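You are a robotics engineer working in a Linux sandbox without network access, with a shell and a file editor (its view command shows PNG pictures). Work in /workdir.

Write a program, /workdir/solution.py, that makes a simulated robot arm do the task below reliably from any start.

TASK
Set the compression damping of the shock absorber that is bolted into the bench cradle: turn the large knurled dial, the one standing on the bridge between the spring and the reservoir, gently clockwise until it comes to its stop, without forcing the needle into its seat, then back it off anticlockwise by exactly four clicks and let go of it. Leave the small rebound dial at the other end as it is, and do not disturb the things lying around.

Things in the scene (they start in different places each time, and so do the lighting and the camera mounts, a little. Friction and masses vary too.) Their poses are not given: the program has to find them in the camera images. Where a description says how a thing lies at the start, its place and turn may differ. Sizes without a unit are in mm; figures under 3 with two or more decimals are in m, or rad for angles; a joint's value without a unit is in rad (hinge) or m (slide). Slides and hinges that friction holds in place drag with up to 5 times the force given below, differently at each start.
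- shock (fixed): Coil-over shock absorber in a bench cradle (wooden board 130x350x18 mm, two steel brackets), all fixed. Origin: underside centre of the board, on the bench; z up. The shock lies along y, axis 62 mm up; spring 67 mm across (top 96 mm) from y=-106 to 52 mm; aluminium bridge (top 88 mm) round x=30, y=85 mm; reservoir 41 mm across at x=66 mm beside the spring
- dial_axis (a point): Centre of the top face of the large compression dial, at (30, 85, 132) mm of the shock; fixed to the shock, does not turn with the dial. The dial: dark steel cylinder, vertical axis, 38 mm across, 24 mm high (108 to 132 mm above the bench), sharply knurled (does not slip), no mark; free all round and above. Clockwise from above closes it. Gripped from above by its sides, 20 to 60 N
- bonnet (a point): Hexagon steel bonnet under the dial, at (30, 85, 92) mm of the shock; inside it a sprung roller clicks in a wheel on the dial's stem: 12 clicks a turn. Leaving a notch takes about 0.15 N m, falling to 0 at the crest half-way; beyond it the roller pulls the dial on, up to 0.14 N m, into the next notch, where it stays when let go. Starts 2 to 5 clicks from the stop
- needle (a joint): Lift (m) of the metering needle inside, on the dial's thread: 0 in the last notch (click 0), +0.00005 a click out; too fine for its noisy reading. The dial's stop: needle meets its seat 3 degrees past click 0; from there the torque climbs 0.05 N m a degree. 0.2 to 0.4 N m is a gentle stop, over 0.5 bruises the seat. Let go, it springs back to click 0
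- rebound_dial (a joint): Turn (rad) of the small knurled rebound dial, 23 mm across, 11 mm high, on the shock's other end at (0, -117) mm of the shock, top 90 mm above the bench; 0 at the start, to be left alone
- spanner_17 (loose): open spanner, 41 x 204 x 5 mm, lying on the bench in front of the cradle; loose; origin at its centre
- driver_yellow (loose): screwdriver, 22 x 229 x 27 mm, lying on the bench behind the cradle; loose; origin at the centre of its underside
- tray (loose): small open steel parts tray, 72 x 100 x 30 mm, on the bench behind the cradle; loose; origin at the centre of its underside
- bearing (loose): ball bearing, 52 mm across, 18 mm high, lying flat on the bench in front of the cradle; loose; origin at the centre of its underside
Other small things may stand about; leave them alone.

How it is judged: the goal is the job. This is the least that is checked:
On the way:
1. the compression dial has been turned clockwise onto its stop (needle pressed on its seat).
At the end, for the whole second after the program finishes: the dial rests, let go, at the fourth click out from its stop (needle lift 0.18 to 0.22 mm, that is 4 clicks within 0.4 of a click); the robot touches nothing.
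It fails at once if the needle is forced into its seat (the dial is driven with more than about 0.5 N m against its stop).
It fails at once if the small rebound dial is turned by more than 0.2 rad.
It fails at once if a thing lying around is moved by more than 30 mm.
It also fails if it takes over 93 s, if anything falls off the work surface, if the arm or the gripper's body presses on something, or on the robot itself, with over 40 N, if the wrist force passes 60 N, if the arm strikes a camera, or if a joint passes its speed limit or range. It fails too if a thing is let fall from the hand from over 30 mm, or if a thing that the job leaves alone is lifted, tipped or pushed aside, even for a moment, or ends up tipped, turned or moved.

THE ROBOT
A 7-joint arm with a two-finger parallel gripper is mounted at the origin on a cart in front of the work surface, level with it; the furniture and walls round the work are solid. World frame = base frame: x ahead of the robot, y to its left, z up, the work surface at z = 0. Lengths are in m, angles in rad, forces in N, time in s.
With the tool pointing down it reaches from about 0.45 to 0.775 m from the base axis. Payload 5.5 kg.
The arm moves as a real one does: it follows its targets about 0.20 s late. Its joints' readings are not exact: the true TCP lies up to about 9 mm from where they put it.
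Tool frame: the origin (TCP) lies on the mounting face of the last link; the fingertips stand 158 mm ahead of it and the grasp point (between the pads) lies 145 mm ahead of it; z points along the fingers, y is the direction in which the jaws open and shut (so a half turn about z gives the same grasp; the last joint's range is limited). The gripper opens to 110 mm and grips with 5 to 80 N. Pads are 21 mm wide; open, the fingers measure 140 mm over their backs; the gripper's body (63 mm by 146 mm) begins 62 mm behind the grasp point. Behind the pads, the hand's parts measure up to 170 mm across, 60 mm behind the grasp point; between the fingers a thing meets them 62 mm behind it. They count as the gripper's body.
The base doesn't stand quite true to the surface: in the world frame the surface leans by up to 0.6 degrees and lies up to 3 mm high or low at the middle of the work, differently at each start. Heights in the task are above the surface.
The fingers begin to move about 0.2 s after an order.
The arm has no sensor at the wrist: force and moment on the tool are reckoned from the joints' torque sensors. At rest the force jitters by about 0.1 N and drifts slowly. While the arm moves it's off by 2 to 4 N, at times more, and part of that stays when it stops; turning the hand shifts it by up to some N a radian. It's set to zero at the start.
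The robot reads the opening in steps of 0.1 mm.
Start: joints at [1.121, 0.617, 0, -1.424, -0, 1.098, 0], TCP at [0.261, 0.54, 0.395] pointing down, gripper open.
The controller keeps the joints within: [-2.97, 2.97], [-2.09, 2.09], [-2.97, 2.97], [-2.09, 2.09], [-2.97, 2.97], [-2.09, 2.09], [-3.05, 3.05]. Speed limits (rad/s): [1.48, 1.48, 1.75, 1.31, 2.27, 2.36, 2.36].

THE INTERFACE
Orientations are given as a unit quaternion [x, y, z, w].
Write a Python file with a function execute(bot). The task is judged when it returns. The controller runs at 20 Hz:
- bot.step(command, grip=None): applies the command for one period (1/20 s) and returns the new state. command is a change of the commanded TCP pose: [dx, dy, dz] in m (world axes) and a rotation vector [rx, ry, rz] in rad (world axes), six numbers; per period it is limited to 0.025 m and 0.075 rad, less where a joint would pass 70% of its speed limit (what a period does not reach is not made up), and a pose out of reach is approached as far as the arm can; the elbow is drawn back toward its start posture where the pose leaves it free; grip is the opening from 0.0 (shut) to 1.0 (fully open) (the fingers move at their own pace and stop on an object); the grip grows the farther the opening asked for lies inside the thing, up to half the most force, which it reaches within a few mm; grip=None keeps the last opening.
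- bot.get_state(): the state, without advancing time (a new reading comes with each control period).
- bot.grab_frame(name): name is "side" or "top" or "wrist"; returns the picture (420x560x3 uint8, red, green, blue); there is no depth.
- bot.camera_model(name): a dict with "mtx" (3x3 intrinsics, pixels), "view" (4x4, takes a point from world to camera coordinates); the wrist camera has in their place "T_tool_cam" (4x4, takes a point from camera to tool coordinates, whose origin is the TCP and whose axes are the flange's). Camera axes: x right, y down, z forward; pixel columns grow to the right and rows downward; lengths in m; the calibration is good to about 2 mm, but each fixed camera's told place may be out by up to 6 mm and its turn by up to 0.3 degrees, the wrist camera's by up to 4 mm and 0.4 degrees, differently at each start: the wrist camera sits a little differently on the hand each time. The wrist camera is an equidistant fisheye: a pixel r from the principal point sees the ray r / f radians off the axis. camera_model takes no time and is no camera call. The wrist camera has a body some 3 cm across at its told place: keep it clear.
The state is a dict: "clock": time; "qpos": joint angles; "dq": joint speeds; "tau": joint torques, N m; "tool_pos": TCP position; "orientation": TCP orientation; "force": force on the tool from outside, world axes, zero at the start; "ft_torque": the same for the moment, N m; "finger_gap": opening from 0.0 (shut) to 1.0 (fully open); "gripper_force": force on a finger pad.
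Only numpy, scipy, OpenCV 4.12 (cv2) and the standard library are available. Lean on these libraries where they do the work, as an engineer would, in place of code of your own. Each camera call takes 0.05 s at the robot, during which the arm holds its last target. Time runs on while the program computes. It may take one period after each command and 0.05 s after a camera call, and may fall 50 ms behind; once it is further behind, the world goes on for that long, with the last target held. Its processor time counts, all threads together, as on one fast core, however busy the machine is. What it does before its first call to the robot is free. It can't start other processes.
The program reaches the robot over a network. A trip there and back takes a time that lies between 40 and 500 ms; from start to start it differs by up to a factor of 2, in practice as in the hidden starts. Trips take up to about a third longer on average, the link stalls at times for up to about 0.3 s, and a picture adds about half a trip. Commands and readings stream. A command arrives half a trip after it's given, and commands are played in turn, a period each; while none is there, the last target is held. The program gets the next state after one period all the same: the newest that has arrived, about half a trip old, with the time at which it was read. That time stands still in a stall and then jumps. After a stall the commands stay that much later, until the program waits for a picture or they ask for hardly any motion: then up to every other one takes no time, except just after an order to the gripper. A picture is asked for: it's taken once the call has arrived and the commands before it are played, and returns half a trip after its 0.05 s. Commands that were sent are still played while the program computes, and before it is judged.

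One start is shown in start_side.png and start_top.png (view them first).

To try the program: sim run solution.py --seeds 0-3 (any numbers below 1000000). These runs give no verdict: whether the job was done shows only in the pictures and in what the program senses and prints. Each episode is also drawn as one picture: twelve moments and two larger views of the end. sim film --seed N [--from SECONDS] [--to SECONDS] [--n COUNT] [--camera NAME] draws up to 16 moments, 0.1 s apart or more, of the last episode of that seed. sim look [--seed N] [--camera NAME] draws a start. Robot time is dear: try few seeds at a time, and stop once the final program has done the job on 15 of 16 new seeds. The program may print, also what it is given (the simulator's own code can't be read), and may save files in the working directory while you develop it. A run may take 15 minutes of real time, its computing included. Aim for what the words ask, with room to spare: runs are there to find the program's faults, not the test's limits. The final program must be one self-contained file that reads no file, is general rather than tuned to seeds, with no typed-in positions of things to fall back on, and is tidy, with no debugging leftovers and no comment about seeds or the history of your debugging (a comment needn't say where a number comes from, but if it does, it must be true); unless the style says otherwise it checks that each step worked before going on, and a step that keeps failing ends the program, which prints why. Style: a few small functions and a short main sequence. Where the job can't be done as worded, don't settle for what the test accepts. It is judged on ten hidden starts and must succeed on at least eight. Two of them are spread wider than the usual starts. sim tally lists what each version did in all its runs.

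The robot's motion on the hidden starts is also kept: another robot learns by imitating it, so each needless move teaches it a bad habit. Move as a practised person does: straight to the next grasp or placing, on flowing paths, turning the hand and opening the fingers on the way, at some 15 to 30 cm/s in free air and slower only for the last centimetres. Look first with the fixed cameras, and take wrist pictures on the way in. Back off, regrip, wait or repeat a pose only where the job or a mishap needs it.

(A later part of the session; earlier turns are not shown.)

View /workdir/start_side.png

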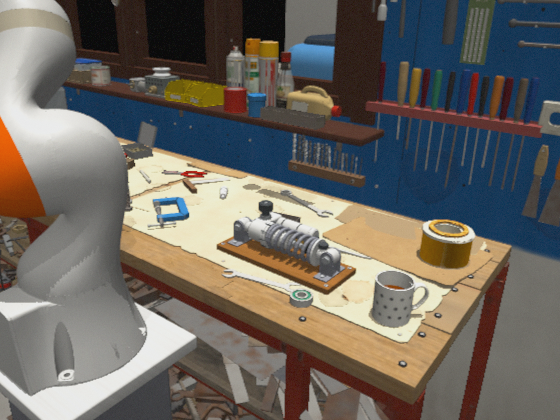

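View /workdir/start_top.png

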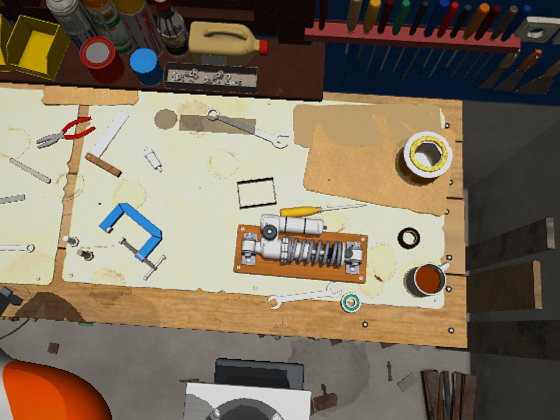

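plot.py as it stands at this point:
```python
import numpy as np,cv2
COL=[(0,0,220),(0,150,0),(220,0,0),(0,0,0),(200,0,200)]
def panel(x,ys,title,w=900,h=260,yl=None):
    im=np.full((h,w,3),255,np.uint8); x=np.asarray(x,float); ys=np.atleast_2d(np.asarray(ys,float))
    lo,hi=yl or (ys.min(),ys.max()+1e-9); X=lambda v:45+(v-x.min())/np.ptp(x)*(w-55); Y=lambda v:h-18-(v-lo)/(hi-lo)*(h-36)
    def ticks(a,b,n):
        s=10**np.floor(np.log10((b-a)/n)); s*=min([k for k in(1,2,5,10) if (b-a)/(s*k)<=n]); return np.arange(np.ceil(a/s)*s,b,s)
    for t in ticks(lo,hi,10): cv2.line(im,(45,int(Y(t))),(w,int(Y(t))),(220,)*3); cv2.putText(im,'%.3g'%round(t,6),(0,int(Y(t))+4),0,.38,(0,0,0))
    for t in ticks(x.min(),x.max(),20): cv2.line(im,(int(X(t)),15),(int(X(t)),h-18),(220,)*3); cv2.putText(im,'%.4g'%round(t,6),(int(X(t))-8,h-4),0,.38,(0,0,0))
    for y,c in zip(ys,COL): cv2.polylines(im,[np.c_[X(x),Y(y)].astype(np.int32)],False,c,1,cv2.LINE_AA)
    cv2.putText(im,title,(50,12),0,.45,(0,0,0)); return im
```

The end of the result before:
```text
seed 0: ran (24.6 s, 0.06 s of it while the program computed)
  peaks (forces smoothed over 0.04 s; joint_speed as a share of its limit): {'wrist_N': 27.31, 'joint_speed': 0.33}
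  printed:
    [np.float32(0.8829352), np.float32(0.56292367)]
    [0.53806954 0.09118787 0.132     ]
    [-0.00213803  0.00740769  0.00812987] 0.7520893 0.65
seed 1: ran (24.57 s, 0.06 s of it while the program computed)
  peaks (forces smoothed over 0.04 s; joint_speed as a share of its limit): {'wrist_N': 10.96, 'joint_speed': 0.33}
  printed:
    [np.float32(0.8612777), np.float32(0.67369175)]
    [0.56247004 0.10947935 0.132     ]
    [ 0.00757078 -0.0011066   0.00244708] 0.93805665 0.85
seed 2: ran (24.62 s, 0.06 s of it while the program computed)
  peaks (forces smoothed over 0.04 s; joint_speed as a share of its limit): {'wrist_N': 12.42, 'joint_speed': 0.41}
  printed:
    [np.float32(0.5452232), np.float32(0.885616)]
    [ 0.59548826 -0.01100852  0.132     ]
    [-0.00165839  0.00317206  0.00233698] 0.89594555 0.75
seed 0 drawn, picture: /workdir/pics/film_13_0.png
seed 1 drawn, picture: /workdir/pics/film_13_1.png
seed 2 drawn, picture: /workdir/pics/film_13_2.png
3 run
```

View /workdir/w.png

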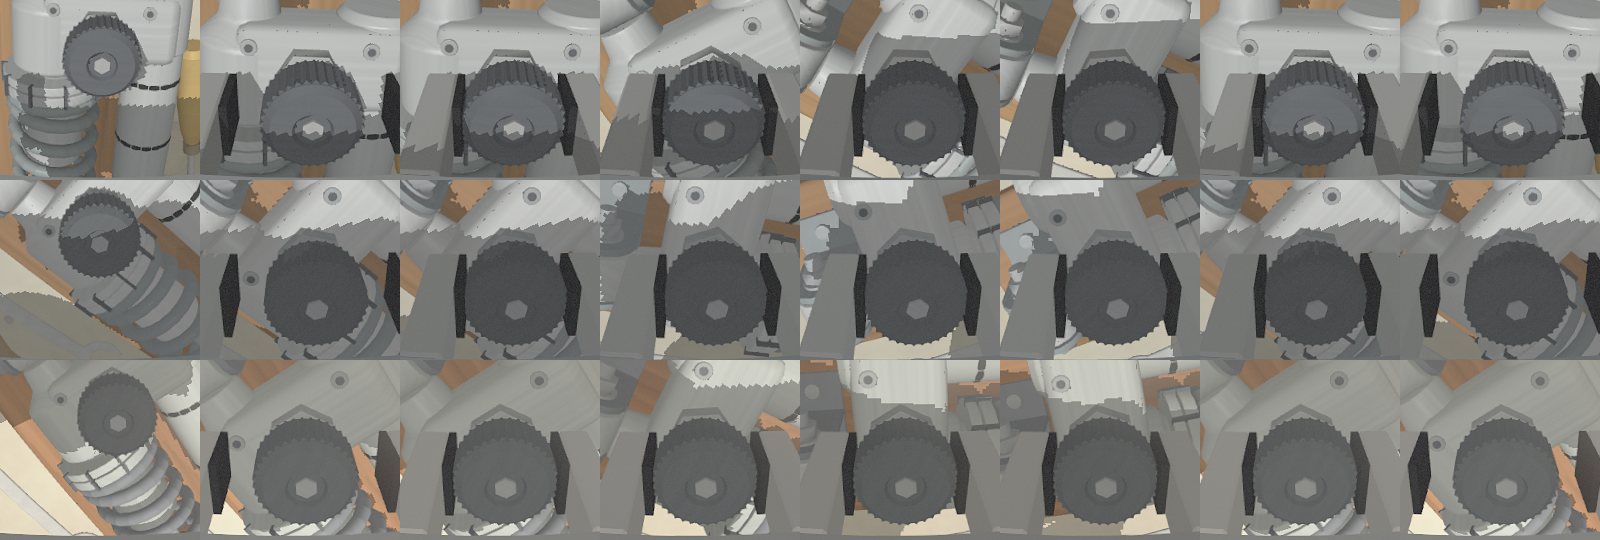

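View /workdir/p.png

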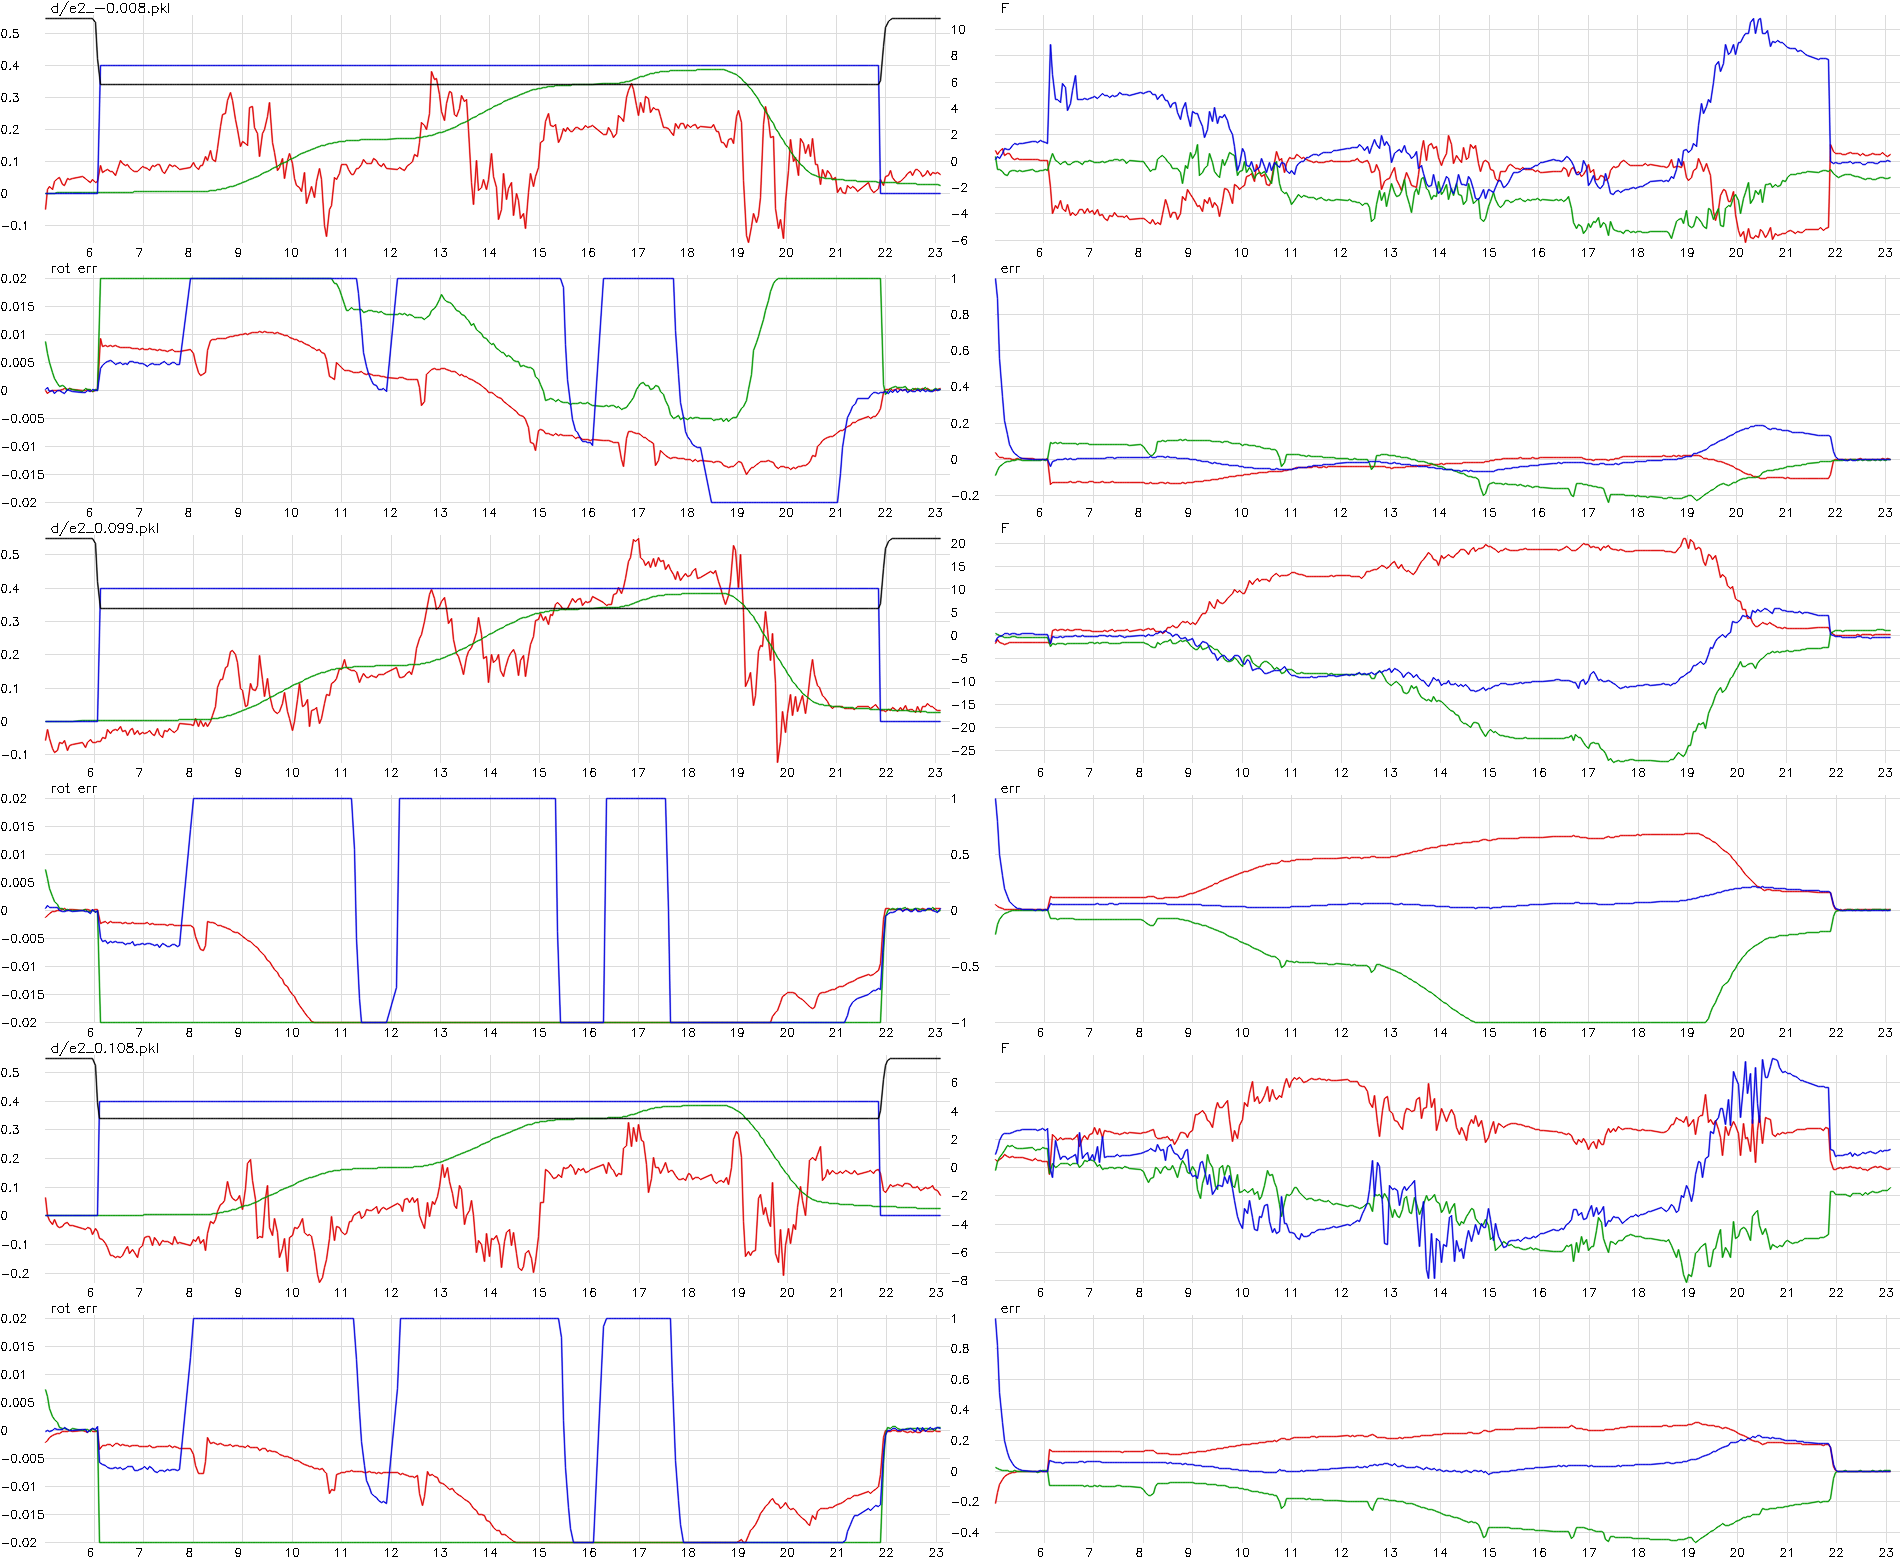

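```bash
cd /workdir; cat > kin.py <<'E'
import numpy as np
from scipy.spatial.transform import Rotation as Rot
AXES=np.array([[0,0,1],[0,1,0],[0,0,1],[0,-1,0],[0,0,1],[0,1,0],[0,0,1.]])
LINKS=[.36,0,.42,0,.4,0,.126]
def jac(q):
    R=np.eye(3); p=np.zeros(3); ax=[];org=[]
    for a,l,x in zip(AXES,LINKS,q):
        ax.append(R@a); org.append(p); R=R@Rot.from_rotvec(a*x).as_matrix(); p=p+l*R[:,2]
    return np.vstack([np.cross(ax,p-np.array(org)).T,np.transpose(ax)]),p,R
E
cat > a.py <<'E'
import pickle,glob
from kin import *
from scipy.optimize import least_squares
np.set_printoptions(precision=3,suppress=True,linewidth=200)
S=[]
for f in sorted(glob.glob('d/e2_*')):
    d=pickle.load(open(f,'rb'))
    for im,s,p,R in d['pics'][1:]:
        J,pp,RR=jac(s['qpos'])
        e=np.r_[s['tool_pos']-p,(Rot.from_quat(s['orientation'])*Rot.from_quat(R).inv()).as_rotvec()]
        S.append((J,e,np.r_[s['force'],s['ft_torque']]))
    print('fk',(pp-s['tool_pos'])*1e3)
def W(K,J,e): return np.linalg.solve(J/K@J.T,e)
def res(x):
    K=np.exp(x); r=[]
    for i in range(0,len(S),7):
        a=np.array([W(K,J,e)-w for J,e,w in S[i:i+7]]); r+=list(((a-a.mean(0))/[1,1,1,.2,.2,.1]).ravel())
    return np.r_[r,.3*(x-8.5)]
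K=np.exp(least_squares(res,np.full(7,8.5)).x); print(K)
for J,e,w in S: print(e*1e3,W(K,J,e),w)
E
python3 a.py
```

```text
fk [ 0. -0.  0.]
fk [ 0. -0.  0.]
fk [ 0. -0.  0.]
[20591.803 13763.554  8757.645  8326.817  8822.847  2167.441  1917.37 ]
[ 0.003 -0.005  0.002 -0.001 -0.001 -0.004] [ 0.406 -0.194 -0.006  0.064  0.066  0.01 ] [ 0.115 -0.722  1.422  0.107  0.083  0.04 ]
[-0.129  0.08   0.01   0.119  0.716  0.077] [-3.694  1.492  4.211  0.313  0.965 -0.017] [-4.536  0.096  4.951  0.337  0.797  0.079]
[-0.038  0.004 -0.02   0.036  0.237 -0.009] [ 0.115 -0.33   0.26   0.357  0.404  0.016] [ 0.02  -3.087  0.977  0.358  0.299  0.081]
[ 0.01  -0.158 -0.022 -0.164 -0.052 -0.171] [ 1.507 -3.814 -1.367  0.157  0.024  0.089] [-0.772 -3.017 -0.06   0.042 -0.142  0.202]
[ 0.019 -0.208 -0.005 -0.223 -0.087 -0.184] [ 1.648 -4.999 -0.903  0.125  0.054  0.177] [-0.335 -5.339 -1.426 -0.104 -0.107  0.204]
[-0.104 -0.018  0.138 -0.082  0.662 -0.025] [-4.289 -0.388  8.857 -0.002  1.354 -0.015] [-5.206 -0.791  7.903 -0.075  0.956  0.017]
[ 0.002  0.001 -0.001  0.002  0.004  0.001] [ 0.405 -0.006 -0.081  0.02   0.065  0.002] [ 0.35  -1.309  0.101  0.043  0.01   0.077]
[ 0.001  0.     0.001  0.002 -0.001 -0.   ] [ 0.12  -0.018  0.01   0.028  0.024  0.003] [-1.57  -0.502  0.18  -0.089  0.244 -0.071]
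[ 0.11  -0.088  0.055 -0.051 -0.448 -0.113] [ 2.607 -1.871 -0.159 -0.27  -0.341  0.04 ] [ 1.186 -1.528 -0.261 -0.231 -0.158 -0.038]
[ 0.462 -0.489  0.051 -0.401 -1.989 -0.595] [12.245 -9.991 -8.901 -1.518 -2.328  0.186] [12.973 -8.611 -8.636 -1.351 -2.25   0.142]
[ 0.651 -1.108  0.056 -1.14  -2.583 -1.3  ] [ 16.632 -22.713 -11.102  -3.877  -3.211   0.331] [ 18.49  -22.405  -9.646  -3.839  -3.388   0.358]
[ 0.675 -1.282  0.073 -1.346 -2.555 -1.47 ] [ 16.912 -26.37  -10.032  -4.618  -3.215   0.416] [ 18.35  -27.309 -10.632  -4.638  -3.387   0.439]
[ 0.16  -0.2    0.171 -0.199 -0.507 -0.267] [ 2.386 -4.386  4.811 -0.843 -0.136  0.041] [ 1.59  -2.864  4.488 -0.547 -0.218  0.037]
[-0.     0.001 -0.003  0.003  0.004 -0.006] [ 0.13   0.032 -0.121  0.031  0.021 -0.009] [ 0.04   0.958 -0.456  0.166 -0.007  0.033]
[-0.003 -0.001 -0.001 -0.006  0.004  0.003] [-0.333 -0.013  0.047 -0.054 -0.053 -0.   ] [ 0.549  1.389  2.736 -0.13   0.121 -0.049]
[ 0.125 -0.099  0.058 -0.051 -0.527 -0.125] [ 3.016 -1.929 -0.554 -0.224 -0.442  0.038] [ 2.384 -0.045  0.989 -0.247 -0.311 -0.104]
[ 0.228 -0.198  0.022 -0.136 -1.028 -0.234] [ 6.218 -3.663 -4.611 -0.475 -1.201  0.076] [ 6.118 -2.644 -4.065 -0.422 -1.035  0.03 ]
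[ 0.284 -0.391  0.03  -0.386 -1.187 -0.427] [ 7.467 -7.199 -4.866 -1.29  -1.416  0.124] [ 2.501 -5.94  -4.341 -1.007 -1.118  0.169]
[ 0.294 -0.449  0.051 -0.451 -1.178 -0.437] [ 7.505 -8.623 -3.939 -1.397 -1.344  0.24 ] [ 2.596 -5.13  -2.926 -1.078 -1.054  0.139]
[ 0.172 -0.201  0.179 -0.188 -0.584 -0.247] [ 2.72  -4.06   4.078 -0.774 -0.234  0.054] [ 2.719 -4.923  5.842 -0.718 -0.202  0.152]
[-0.001  0.001  0.002 -0.001 -0.005  0.003] [-0.275  0.004  0.097 -0.03  -0.049 -0.002] [-0.011 -1.536  1.257 -0.117  0.053  0.065]
```

```bash
cd /workdir; cat >> a.py <<'E'
print()
K0=np.array([320,320,176,176,110,40,40.])
sc=least_squares(lambda x:res(np.log(K0*x))[:-7],[50.]); print(sc.x, sc.cost, .5*(res(np.log(K))[:-7]**2).sum())
for J,e,w in S: print(W(K0*sc.x,J,e),w)
E
python3 a.py | tail -23
```

```text

[54.389] 96.81691818106552 58.71807079011799
[ 0.468 -0.177 -0.015  0.05   0.074  0.011] [ 0.115 -0.722  1.422  0.107  0.083  0.04 ]
[-4.86   1.5    4.684  0.259  0.825 -0.002] [-4.536  0.096  4.951  0.337  0.797  0.079]
[ 0.073 -0.249  0.165  0.277  0.404  0.021] [ 0.02  -3.087  0.977  0.358  0.299  0.081]
[ 1.879 -3.627 -1.636  0.093  0.071  0.071] [-0.772 -3.017 -0.06   0.042 -0.142  0.202]
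[ 1.992 -4.803 -1.065  0.088  0.096  0.161] [-0.335 -5.339 -1.426 -0.104 -0.107  0.204]
[-6.119 -0.335 10.309 -0.065  1.126 -0.021] [-5.206 -0.791  7.903 -0.075  0.956  0.017]
[ 0.479 -0.004 -0.112  0.017  0.075  0.003] [ 0.35  -1.309  0.101  0.043  0.01   0.077]
[ 0.135 -0.008  0.011  0.021  0.025  0.003] [-1.57  -0.502  0.18  -0.089  0.244 -0.071]
[ 2.985 -1.791  0.053 -0.211 -0.284  0.022] [ 1.186 -1.528 -0.261 -0.231 -0.158 -0.038]
[14.82  -9.488 -9.737 -1.214 -1.97   0.085] [12.973 -8.611 -8.636 -1.351 -2.25   0.142]
[ 19.714 -22.138 -12.289  -3.097  -2.74    0.106] [ 18.49  -22.405  -9.646  -3.839  -3.388   0.358]
[ 19.851 -25.877 -11.012  -3.646  -2.723   0.161] [ 18.35  -27.309 -10.632  -4.638  -3.387   0.439]
[ 2.181 -4.443  6.174 -0.681 -0.114 -0.007] [ 1.59  -2.864  4.488 -0.547 -0.218  0.037]
[ 0.162  0.051 -0.155  0.017  0.023 -0.009] [ 0.04   0.958 -0.456  0.166 -0.007  0.033]
[-0.385 -0.039  0.061 -0.037 -0.058 -0.001] [ 0.549  1.389  2.736 -0.13   0.121 -0.049]
[ 3.503 -1.792 -0.389 -0.187 -0.374  0.017] [ 2.384 -0.045  0.989 -0.247 -0.311 -0.104]
[ 7.622 -3.328 -5.044 -0.403 -1.016  0.035] [ 6.118 -2.644 -4.065 -0.422 -1.035  0.03 ]
[ 8.968 -6.856 -5.337 -1.061 -1.201  0.045] [ 2.501 -5.94  -4.341 -1.007 -1.118  0.169]
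[ 8.87  -8.323 -4.219 -1.106 -1.132  0.163] [ 2.596 -5.13  -2.926 -1.078 -1.054  0.139]
[ 2.621 -4.067  5.302 -0.632 -0.203  0.009] [ 2.719 -4.923  5.842 -0.718 -0.202  0.152]
[-0.327 -0.017  0.13  -0.02  -0.054 -0.002] [-0.011 -1.536  1.257 -0.117  0.053  0.065]
```

```bash
cd /workdir; cat > solution.py <<'E'
"""Set the shock's compression damping: dial gently onto its stop, then four clicks out.

The top camera finds the dial, and a wrist picture on the way in places it between the pads.
The dial starts in a notch, so its stop lies just past a whole number of clicks: the hand turns
click by click and feels for it there. The torque reading drifts by as much as the stop's
whole signal while the hand turns, so the torque is taken from how far the arm's servos give.
"""
import cv2
import numpy as np
from scipy.ndimage import map_coordinates
from scipy.optimize import least_squares
from scipy.spatial.transform import Rotation

PERIOD = 0.05
UP = np.array([0.0, 0.0, 1.0])

# Shock (m, in its own frame)
BOARD_SIZE, BOARD_TOP = (0.130, 0.350), 0.018
DIAL_TOP, DIAL_WIDTH = np.array([0.030, 0.085, 0.132]), 0.038
KNURL_RADIUS, KNURL_DEPTHS = 0.0187, (0.002, 0.0188)  # the band that makes the dial's outline

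# Dial (rad, N m)
CLICK = np.radians(30)
CLICKS_TO_STOP = range(2, 7)
CLICKS_OUT = 4
PRESS = np.radians(8.5)  # this far past the last notch the seat bears about 0.27 N m
NUDGE = np.radians(1.5)
FREE_TORQUE, STOP_TORQUE = 0.22, 0.30  # the roller alone stays below one, the seat passes the other

# Hand and arm (m, N m / rad)
FINGERTIP, GRASP_POINT, FULL_GAP = 0.158, 0.145, 0.110
PAD_WIDTH, PAD_THICKNESS, PAD_LENGTH = 0.021, 0.003, 0.026
GAP_CLEAR, GAP_GRIP = 0.062 / FULL_GAP, 0.028 / FULL_GAP
CLEARANCE, GRASP_DEPTH = 0.030, 0.010  # fingertips above, grasp point below the dial's top
WRIST_WIND_UP = 0.9  # rad anticlockwise at the grasp, which leaves the last joint room both ways
JOINT_AXES = np.array([[0, 0, 1], [0, 1, 0], [0, 0, 1], [0, -1, 0], [0, 0, 1], [0, 1, 0], [0, 0, 1]])
LINKS = (0.36, 0, 0.42, 0, 0.40, 0, 0.126)
SERVO_STIFFNESS = np.array([16000, 16000, 8800, 8800, 5500, 2000, 2000])


class Failure(Exception):
    """A step did not work and the job cannot go on."""


# ---------------------------------------------------------------- seeing

def pinhole(camera):
    """Function from world points to a fixed camera's pixels."""
    matrix = camera["mtx"] @ camera["view"][:3]
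    return lambda points: cv2.perspectiveTransform(points[None], matrix)[0]


def fisheye(camera):
    """Function from points in the tool frame to the wrist camera's pixels."""
    view = np.linalg.inv(camera["T_tool_cam"])[:3]
    return lambda points: cv2.fisheye.projectPoints(
        cv2.transform(points[None], view), np.zeros(3), np.zeros(3), camera["mtx"], np.zeros(4))[0][0]


def dial_solid(top, up):
    angles = np.linspace(0, 2 * np.pi, 48, endpoint=False)
    ring = top + KNURL_RADIUS * np.c_[np.cos(angles), np.sin(angles), 0 * angles]
    return [np.vstack([ring - depth * up for depth in KNURL_DEPTHS])]


def pad_solids():
    return [np.array([[x, side * (FULL_GAP / 2 + y), FINGERTIP - z]
                      for x in (-PAD_WIDTH / 2, PAD_WIDTH / 2)
                      for y in (0, PAD_THICKNESS) for z in (0, PAD_LENGTH)]) for side in (-1, 1)]


def outline(project, solids, count=60):
    """3D points spread along the outlines of convex solids, and their outward normals in the picture."""
    points, normals = [], []
    for solid in solids:
        pixels = project(solid)
        hull = cv2.convexHull(pixels.astype(np.float32), returnPoints=False)[:, 0]
        hull = np.r_[hull, hull[0]]
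        sides = np.diff(pixels[hull], axis=0)
        lengths = np.linalg.norm(sides, axis=1)
        arc = np.r_[0, np.cumsum(lengths)]
        along = np.interp((np.arange(count) + 0.5) / count * arc[-1], arc, np.arange(len(arc)))
        side = along.astype(int)
        points.append(solid[hull[side]] + (along - side)[:, None] * np.diff(solid[hull], axis=0)[side])
        normals.append(sides[side, ::-1] * [1, -1] / lengths[side, None])
    return np.vstack(points), np.vstack(normals)


def log_brightness(picture):
    gray = cv2.cvtColor(picture, cv2.COLOR_RGB2GRAY).astype(np.float32)
    return np.log(cv2.GaussianBlur(gray, (0, 0), 0.7) + 10)


def contrast(image, pixels, step):
    """How much brighter the image is a step outside these pixels than a step inside."""
    outside, inside = (map_coordinates(image, [p[..., 1], p[..., 0]], order=1, mode="nearest")
                       for p in (pixels + step, pixels - step))
    return outside - inside


def match_dark(image, project, solids, reach):
    """Pixel shift at which the solids' outline best rims something dark, and a score up to 1."""
    points, normals = outline(project, solids)
    shifts = np.mgrid[-reach:reach + 1, -reach:reach + 1].reshape(2, -1).T
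    scores = np.clip(contrast(image, project(points) + shifts[:, None], 2 * normals) / 0.4, -1, 1).mean(1)
    return shifts[scores.argmax()], scores.max()


def fit_dark(image, project, solids, reach):
    """3D offset that lays the solids' outline on the edges of something dark, and the match's score."""
    shift, score = match_dark(image, project, solids, reach)
    offset = np.zeros(3)
    for _ in range(3):
        points, normals = outline(project, [solid + offset for solid in solids])
        across = project(points) + shift + np.linspace(-4, 4, 33)[:, None, None] * normals
        edges = across[contrast(image, across, 0.75 * normals).argmax(0), np.arange(len(points))]
        offset += least_squares(lambda move: ((project(points + move) - edges) * normals).sum(1),
                                np.zeros(3), x_scale=1e-3, loss="soft_l1", f_scale=0.5).x
        shift = 0
    return offset, score


def find_board(picture, camera):
    """Centre and heading (degrees, up to a half turn) of the orange board, or None."""
    to_plane = np.linalg.inv(camera["mtx"] @ camera["view"][:3]
                             @ np.array([[1, 0, 0], [0, 1, 0], [0, 0, BOARD_TOP], [0, 0, 1]]))
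    hsv = cv2.cvtColor(picture, cv2.COLOR_RGB2HSV)
    boards = []
    for saturation in range(145, 210, 15):
        mask = cv2.inRange(hsv, (4, saturation, 40), (17, 255, 255))
        mask = cv2.morphologyEx(mask, cv2.MORPH_CLOSE, np.ones((3, 3)))
        for contour in cv2.findContours(mask, cv2.RETR_EXTERNAL, cv2.CHAIN_APPROX_SIMPLE)[0]:
            if len(contour) > 20:
                centre, size, heading = cv2.minAreaRect(
                    cv2.perspectiveTransform(contour.astype(np.float32), to_plane))
                misfit = np.abs(np.sort(size) - BOARD_SIZE).sum()
                boards.append((misfit, centre, heading + 90 * (size[0] > size[1])))
    return min(boards)[1:] if boards and min(boards)[0] < 0.03 else None


def find_dial(bot):
    """Centre of the dial's top in the world, from the top camera."""
    camera = bot.camera_model("top")
    for _ in range(3):
        picture = bot.grab_frame("top")
        board = find_board(picture, camera)
        if board is None:
            continue
        centre, heading = board
        image = log_brightness(picture)
        places = np.r_[centre, 0] + Rotation.from_euler(
            "z", [[heading], [heading + 180]], degrees=True).apply(DIAL_TOP)
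        scores = [match_dark(image, pinhole(camera), dial_solid(p, UP), 3)[1] for p in places]
        if max(scores) > 0.6:
            return places[np.argmax(scores)]
    raise Failure("the top camera does not show the cradle and its dial")


def refine_dial(arm, dial):
    """The dial's top from a wrist picture, measured against the pads so that mounting errors cancel."""
    project = fisheye(arm.bot.camera_model("wrist"))
    for _ in range(3):
        image = log_brightness(arm.picture())
        expected = arm.rotation.inv().apply(dial - arm.position)
        pads, pad_score = fit_dark(image, project, pad_solids(), 16)
        offset, dial_score = fit_dark(image, project, dial_solid(expected, -UP), 40)
        if min(pad_score, dial_score) > 0.55 and np.linalg.norm(offset - pads) < 0.03:
            return dial + arm.rotation.apply(offset - pads)
    raise Failure("the wrist camera does not show the dial and the pads")


# ---------------------------------------------------------------- moving and feeling

def pointing_down(yaw):
    return Rotation.from_euler("yz", [np.pi, yaw])


def ease(seconds):
    """Minimum-jerk progress up to 1, one value a period."""
    u = np.linspace(0, 1, int(np.ceil(seconds / PERIOD)) + 1)[1:]
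    return u ** 3 * (10 - 15 * u + 6 * u ** 2)


def jacobian(joints):
    frame, point, axes, origins = np.eye(3), np.zeros(3), [], []
    for axis, link, angle in zip(JOINT_AXES, LINKS, joints):
        axes.append(frame @ axis)
        origins.append(point)
        frame = frame @ Rotation.from_rotvec(axis * angle).as_matrix()
        point = point + link * frame[:, 2]
    return np.hstack([np.cross(axes, point - np.array(origins)), axes]).T


class Arm:
    """The robot, with a record of the pose it has been commanded to."""

    def __init__(self, bot):
        self.bot = bot
        self.state = bot.get_state()
        self.adopt_measured_pose()

    def adopt_measured_pose(self):
        self.position = np.array(self.state["tool_pos"])
        self.rotation = Rotation.from_quat(self.state["orientation"])

    def step(self, position, rotation, grip=None):
        turn = (rotation * self.rotation.inv()).as_rotvec()
        self.state = self.bot.step(np.r_[position - self.position, turn], grip)
        self.position, self.rotation = position, rotation

    def hold(self, seconds, grip=None):
        """Keep the commanded pose for up to this long, yielding each new reading."""
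        for _ in range(round(seconds / PERIOD)):
            clock = self.state["clock"]
            self.step(self.position, self.rotation, grip)
            if self.state["clock"] > clock:
                yield self.state

    def wait(self, seconds):
        list(self.hold(seconds))

    def glide(self, goal, rotation, seconds, grip=None):
        """Move on a curve that sets out level and arrives vertically."""
        start, first = self.position, self.rotation
        corner = np.r_[goal[:2], start[2]]
        turn = (rotation * first.inv()).as_rotvec()
        for u in ease(seconds):
            self.step((1 - u) ** 2 * start + 2 * u * (1 - u) * corner + u ** 2 * goal,
                      Rotation.from_rotvec(u * turn) * first, grip)

    def twist(self, angle):
        """Turn the hand clockwise by angle, letting its position give way to the dial's axis."""
        first = self.rotation
        for u in ease(0.35 + 1.35 * abs(angle)):
            self.step(self.position + 0.25 * self.deflection()[:3],
                      Rotation.from_rotvec(-u * angle * UP) * first)

    def picture(self):
        """A wrist picture taken at the commanded pose."""
        self.wait(0.25)
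        picture = self.bot.grab_frame("wrist")
        self.state = self.bot.get_state()
        if np.abs(self.deflection()).max() > 0.001:  # the controller cut a command short
            self.wait(1.5)
            self.adopt_measured_pose()
            picture = self.bot.grab_frame("wrist")
        return picture

    def deflection(self):
        """Measured less commanded pose: shift and rotation vector."""
        turn = Rotation.from_quat(self.state["orientation"]) * self.rotation.inv()
        return np.r_[self.state["tool_pos"] - self.position, turn.as_rotvec()]

    def resistance(self):
        """Torque against a clockwise turn that explains the deflection; true once the arm is at rest."""
        jac = jacobian(self.state["qpos"])
        return np.linalg.solve(jac / SERVO_STIFFNESS @ jac.T, self.deflection())[5]

    def holds_dial(self):
        gap = self.state["finger_gap"] * FULL_GAP
        return abs(gap - DIAL_WIDTH) < 0.003 and self.state["gripper_force"] > 20


# ---------------------------------------------------------------- the job

def grasp_dial(arm, dial):
    hand = pointing_down(np.arctan2(dial[1], dial[0]) + WRIST_WIND_UP)
    above = dial + (FINGERTIP + CLEARANCE) * UP
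    arm.glide(above, hand, 0.4 + np.linalg.norm(above - arm.position) / 0.21)
    dial = refine_dial(arm, dial)
    arm.glide(dial + (GRASP_POINT - GRASP_DEPTH) * UP, hand, 0.9, GAP_CLEAR)
    if not any(arm.holds_dial() for _ in arm.hold(3, GAP_GRIP)):
        raise Failure("the fingers did not close on the dial")


def feel(arm):
    """The dial's resistance after a clockwise turn. Lag only adds to it, so a low value is final."""
    torques = []
    for _ in arm.hold(5):
        if not arm.holds_dial():
            raise Failure("the dial slipped from the fingers")
        torques.append(arm.resistance())
        if len(torques) >= 2 and max(torques[-2:]) < FREE_TORQUE:
            return torques[-1]
        if len(torques) >= 8 and np.ptp(torques[-8:]) < 0.04 and torques[-1] < 1:
            return np.mean(torques[-4:])
    raise Failure("the torque on the dial did not settle")


def turn_to_stop(arm):
    """Turn onto the stop; returns how far the hand then stands past the last notch."""
    turned = 0
    for clicks in CLICKS_TO_STOP:
        for past in (PRESS, PRESS + NUDGE, PRESS + 2 * NUDGE):
            arm.twist(clicks * CLICK + past - turned)
            turned = clicks * CLICK + past
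            torque = feel(arm)
            print(f"{clicks} clicks and {np.degrees(past):.1f} degrees in: {torque:.2f} N m")
            if torque > STOP_TORQUE:
                return past
            if torque < FREE_TORQUE:
                break
        else:
            raise Failure("the dial drags, but not like a stop")
    raise Failure("the dial came to no stop")


def back_off(arm, past):
    arm.twist(-past - CLICKS_OUT * CLICK)
    if not any(abs(arm.deflection()[5]) < np.radians(2) and arm.holds_dial() for _ in arm.hold(3)):
        raise Failure("the dial did not come back with the hand")


def let_go(arm):
    clear = (DIAL_WIDTH + 0.008) / FULL_GAP
    if not any(state["finger_gap"] > clear for state in arm.hold(3, GAP_CLEAR)):
        raise Failure("the fingers did not open")
    arm.glide(arm.position + 0.06 * UP, arm.rotation, 0.7)


def execute(bot):
    arm = Arm(bot)
    try:
        grasp_dial(arm, find_dial(bot))
        back_off(arm, turn_to_stop(arm))
        let_go(arm)
        print(f"done: the dial is {CLICKS_OUT} clicks out from its stop")
    except Failure as reason:
        print("stopped:", reason)
E
cat > wrap.py <<'E'

import pickle,os
_step=Arm.step; LOG=[]; PICS=[]
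def _s(self,p,r,g=None):
    _step(self,p,r,g); LOG.append(dict(self.state,p=p,R=r.as_quat(),defl=self.deflection()))
Arm.step=_s
_fit=fit_dark;_fb=find_board;_md=match_dark
def match_dark(*a):
    r=_md(*a); print('  match',r[0],round(float(r[1]),2),end=''); return r
def fit_dark(*a):
    r=_fit(*a); print('  fit',(r[0]*1e3).round(1)); return r
_bo=back_off
def settle(arm,T=1.3):
    arm.wait(T); j=jacobian(arm.state['qpos']); return np.linalg.solve(j/SERVO_STIFFNESS@j.T,arm.deflection()).round(3), arm.state['ft_torque'][2].round(3)
def back_off(arm,past):
    if os.path.exists('SCAN'):
        np.set_printoptions(suppress=True)
        print(np.degrees(past),*settle(arm)); cur=past
        for a in (6.5,4.5,2.5,0,-3,0,2.5,4.5,6.5,8.5):
            arm.twist(np.radians(a)-cur); cur=np.radians(a); print(a,*settle(arm))
        past=cur
    _bo(arm,past)
_ex=execute
class Rec:
    def __init__(s,b): s.b=b
    def __getattr__(s,k): return getattr(s.b,k)
    def grab_frame(s,n):
        im=s.b.grab_frame(n); PICS.append((n,im,s.b.camera_model(n),s.b.get_state())); return im
def execute(bot):
    b=Rec(bot); _ex(b); b.grab_frame('wrist')
    pickle.dump(dict(log=LOG,pics=PICS),open('d/r_%.4f.pkl'%PICS[0][2]['view'][2,3],'wb')); print('id %.4f'%PICS[0][2]['view'][2,3])
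E
cat solution.py wrap.py > dbg.py; cat > t.py <<'E'
import pickle,glob,time
from solution import *
for f in sorted(glob.glob('d/cap_*')):
    d=pickle.load(open(f,'rb'))
    class B:
        camera_model=lambda s,n:d[n+'_m']
        grab_frame=lambda s,n:d[n]
    t=time.time(); print(find_dial(B()),fit_dark(log_brightness(d['wrist']),fisheye(d['wrist_m']),pad_solids(),16),time.time()-t)
E
python3 t.py && touch SCAN && sim run dbg.py --seeds 0-2
```

```text
[ 0.53310128 -0.06052601  0.132     ] (array([-0.00017791, -0.00156339, -0.00163961]), np.float32(0.99349946)) 0.021619081497192383
[0.53767936 0.09163368 0.132     ] (array([ 0.00225207, -0.00270339, -0.00109699]), np.float32(1.0)) 0.018010616302490234
[ 0.59554929 -0.01075813  0.132     ] (array([ 0.00312616, -0.0020114 ,  0.00036588]), np.float32(0.9582849)) 0.017548799514770508
[0.56254671 0.10939941 0.132     ] (array([ 0.00158441,  0.00123566, -0.00066988]), np.float32(1.0)) 0.018692731857299805
[0.53580052 0.01709458 0.132     ] (array([-0.00265367, -0.00242035,  0.00171711]), np.float32(1.0)) 0.018078088760375977
[0.59658262 0.00950276 0.132     ] (array([-0.00065932, -0.00153892,  0.0030815 ]), np.float32(0.7362225)) 0.01723480224609375
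seed 0: ran (34.9 s, 0.07 s of it while the program computed)
  peaks (forces smoothed over 0.04 s; joint_speed as a share of its limit): {'wrist_N': 25.97, 'joint_speed': 0.48}
  printed:
      match [0 1] 0.89  match [-3  2] 0.57  match [6 6] 1.0  fit [ 2.2 -2.7 -1.1]
      match [-4  3] 0.77  fit [-3.5  2.2 -9.8]
    2 clicks and 8.5 degrees in: 0.18 N m
    3 clicks and 8.5 degrees in: 0.54 N m
    8.5 [ -3.977 -12.407   9.033  -1.131   0.731   0.538] 0.887
    6.5 [-2.683 -5.349  6.631 -0.049  0.454  0.383] 0.783
    4.5 [-1.198 -2.087  3.45   0.36   0.224  0.243] 0.586
    2.5 [-0.847 -0.743  1.884  0.515  0.143  0.134] 0.534
    0 [ 0.438  0.264 -0.312  0.583 -0.031  0.057] 0.498
    -3 [ 0.741  1.523 -0.501  0.552 -0.049 -0.199] 0.279
    0 [ 0.071 -2.162 -0.022  0.251  0.009  0.11 ] 0.552
    2.5 [-0.833 -1.747  0.472  0.354  0.107  0.221] 0.582
    4.5 [-1.018 -2.223  0.883  0.36   0.181  0.262] 0.679
    6.5 [-1.19  -2.522  1.177  0.375  0.214  0.387] 0.773
    8.5 [-1.485 -2.837  1.38   0.466  0.21   0.538] 0.847
    done: the dial is 4 clicks out from its stop
    id 1.3053
seed 1: ran (36.49 s, 0.08 s of it while the program computed)
  peaks (forces smoothed over 0.04 s; joint_speed as a share of its limit): {'wrist_N': 13.79, 'joint_speed': 0.47}
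  printed:
      match [-1  0] 0.86  match [-2  1] 0.67  match [-3  3] 0.99  fit [ 1.6  1.2 -0.7]
      match [12  1] 0.97  fit [-1.  -5.8 -3.2]
    2 clicks and 8.5 degrees in: 0.15 N m
    3 clicks and 8.5 degrees in: 0.17 N m
    4 clicks and 8.5 degrees in: 0.49 N m
    8.5 [-2.492 -3.956  7.539 -0.366  0.96   0.491] 0.794
    6.5 [-1.062 -2.156  5.124 -0.242  0.65   0.264] 0.631
    4.5 [-0.089 -1.108  2.896 -0.148  0.417  0.142] 0.683
    2.5 [ 0.235 -1.623  1.867 -0.232  0.34   0.118] 0.562
    0 [ 0.689  0.129  0.799 -0.116  0.256 -0.012] 0.417
    -3 [ 1.027  0.93   0.252 -0.152  0.221 -0.239] 0.257
    0 [ 1.003 -0.8   -0.2   -0.227  0.183  0.009] 0.433
    2.5 [ 0.756  0.005 -0.145  0.036  0.255  0.211] 0.679
    4.5 [ 0.425 -0.336  0.301  0.029  0.294  0.218] 0.628
    6.5 [ 0.588 -0.575  0.437  0.065  0.36   0.337] 0.714
    8.5 [ 0.597 -0.845  0.528  0.1    0.386  0.481] 0.896
    done: the dial is 4 clicks out from its stop
    id 1.3160
seed 2: ran (35.12 s, 0.07 s of it while the program computed)
  peaks (forces smoothed over 0.04 s; joint_speed as a share of its limit): {'wrist_N': 13.82, 'joint_speed': 0.5}
  printed:
      match [ 0 -3] 0.55  match [1 0] 0.88  match [5 6] 0.95  fit [ 3.1 -2.   0.4]
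      match [-3  5] 0.77  fit [ 2.   1.5 -1.4]
    2 clicks and 8.5 degrees in: 0.16 N m
    3 clicks and 8.5 degrees in: 0.62 N m
    8.5 [-2.527 -4.697  5.496  0.518  0.051  0.61 ] 0.56
    6.5 [-1.623 -3.089  3.793  0.57   0.08   0.359] 0.274
    4.5 [-0.899 -1.912  2.215  0.547  0.075  0.204] 0.218
    2.5 [-0.941 -2.207  1.616  0.369  0.136  0.111] 0.26
    0 [-0.324 -0.589  0.826  0.574  0.086  0.052] 0.121
    -3 [ 0.269  0.008  0.53   0.425  0.184 -0.217] -0.091
    0 [ 0.167 -1.582 -0.434  0.431 -0.015  0.093] 0.225
    2.5 [-0.23  -0.81  -0.26   0.68  -0.072  0.202] 0.264
    4.5 [-0.408 -1.141 -0.092  0.706 -0.079  0.276] 0.203
    6.5 [-0.619 -1.424 -0.025  0.844 -0.131  0.427] 0.307
    8.5 [-1.124 -1.818  0.138  1.003 -0.255  0.612] 0.51
    done: the dial is 4 clicks out from its stop
    id 1.3308
seed 0 drawn, picture: /workdir/pics/film_16_0.png
seed 1 drawn, picture: /workdir/pics/film_16_1.png
seed 2 drawn, picture: /workdir/pics/film_16_2.png
3 run
```

```bash
cd /workdir; rm SCAN; cat > a.py <<'E'
import pickle,glob,sys
from solution import *
from plot import panel
np.set_printoptions(precision=3,suppress=True,linewidth=200)
S=[];P=[];W=[]
for f in sorted(glob.glob('d/r_*')):
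    d=pickle.load(open(f,'rb')); L=d['log']; g=lambda k:np.array([l[k] for l in L])
    t=g('clock'); D=g('defl'); idx=[i for i in range(8,len(L)-1) if np.ptp(D[i-6:i+1,5])<2.5e-5 and abs(D[i+1,5]-D[i,5])>2.5e-5 and L[i]['gripper_force']>20]
    S.append([(jacobian(L[i]['qpos']),D[i],np.r_[g('force')[i-5:i+1].mean(0),g('ft_torque')[i-5:i+1].mean(0)]) for i in idx]); print(len(idx))
    m=g('gripper_force')>20
    P.append(np.hstack([panel(t[m],g('force')[m].T,f),panel(t[m],np.r_[((g('p')[m]-g('p')[m][0])*1e3).T,[g('qpos')[m,6]]],'p')]))
    n,im,cam,s=d['pics'][1]; W.append(cv2.resize(im[170:330,210:380],None,fx=3.5,fy=3.5,interpolation=cv2.INTER_CUBIC))
def res(x):
    K=np.exp(x); r=[]
    for s in S:
        a=np.array([np.linalg.solve(J/K@J.T,e)-w for J,e,w in s]); r+=list(((a-a.mean(0))/[1,1,1,.2,.2,.06]).ravel())
    return np.r_[r,3*(x-np.log(SERVO_STIFFNESS))]
print(np.exp(least_squares(res,np.log(SERVO_STIFFNESS)).x))
cv2.imwrite('p.png',np.vstack(P)); cv2.imwrite('w.png',(255*(np.hstack(W)/255)**.6).astype(np.uint8)[...,::-1])
E
python3 a.py
```

View /workdir/p.png

View /workdir/w.png

```text
11
11
11
[14985.501 13999.689  7905.498  7633.368  5842.065  1931.931  1527.567]
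```

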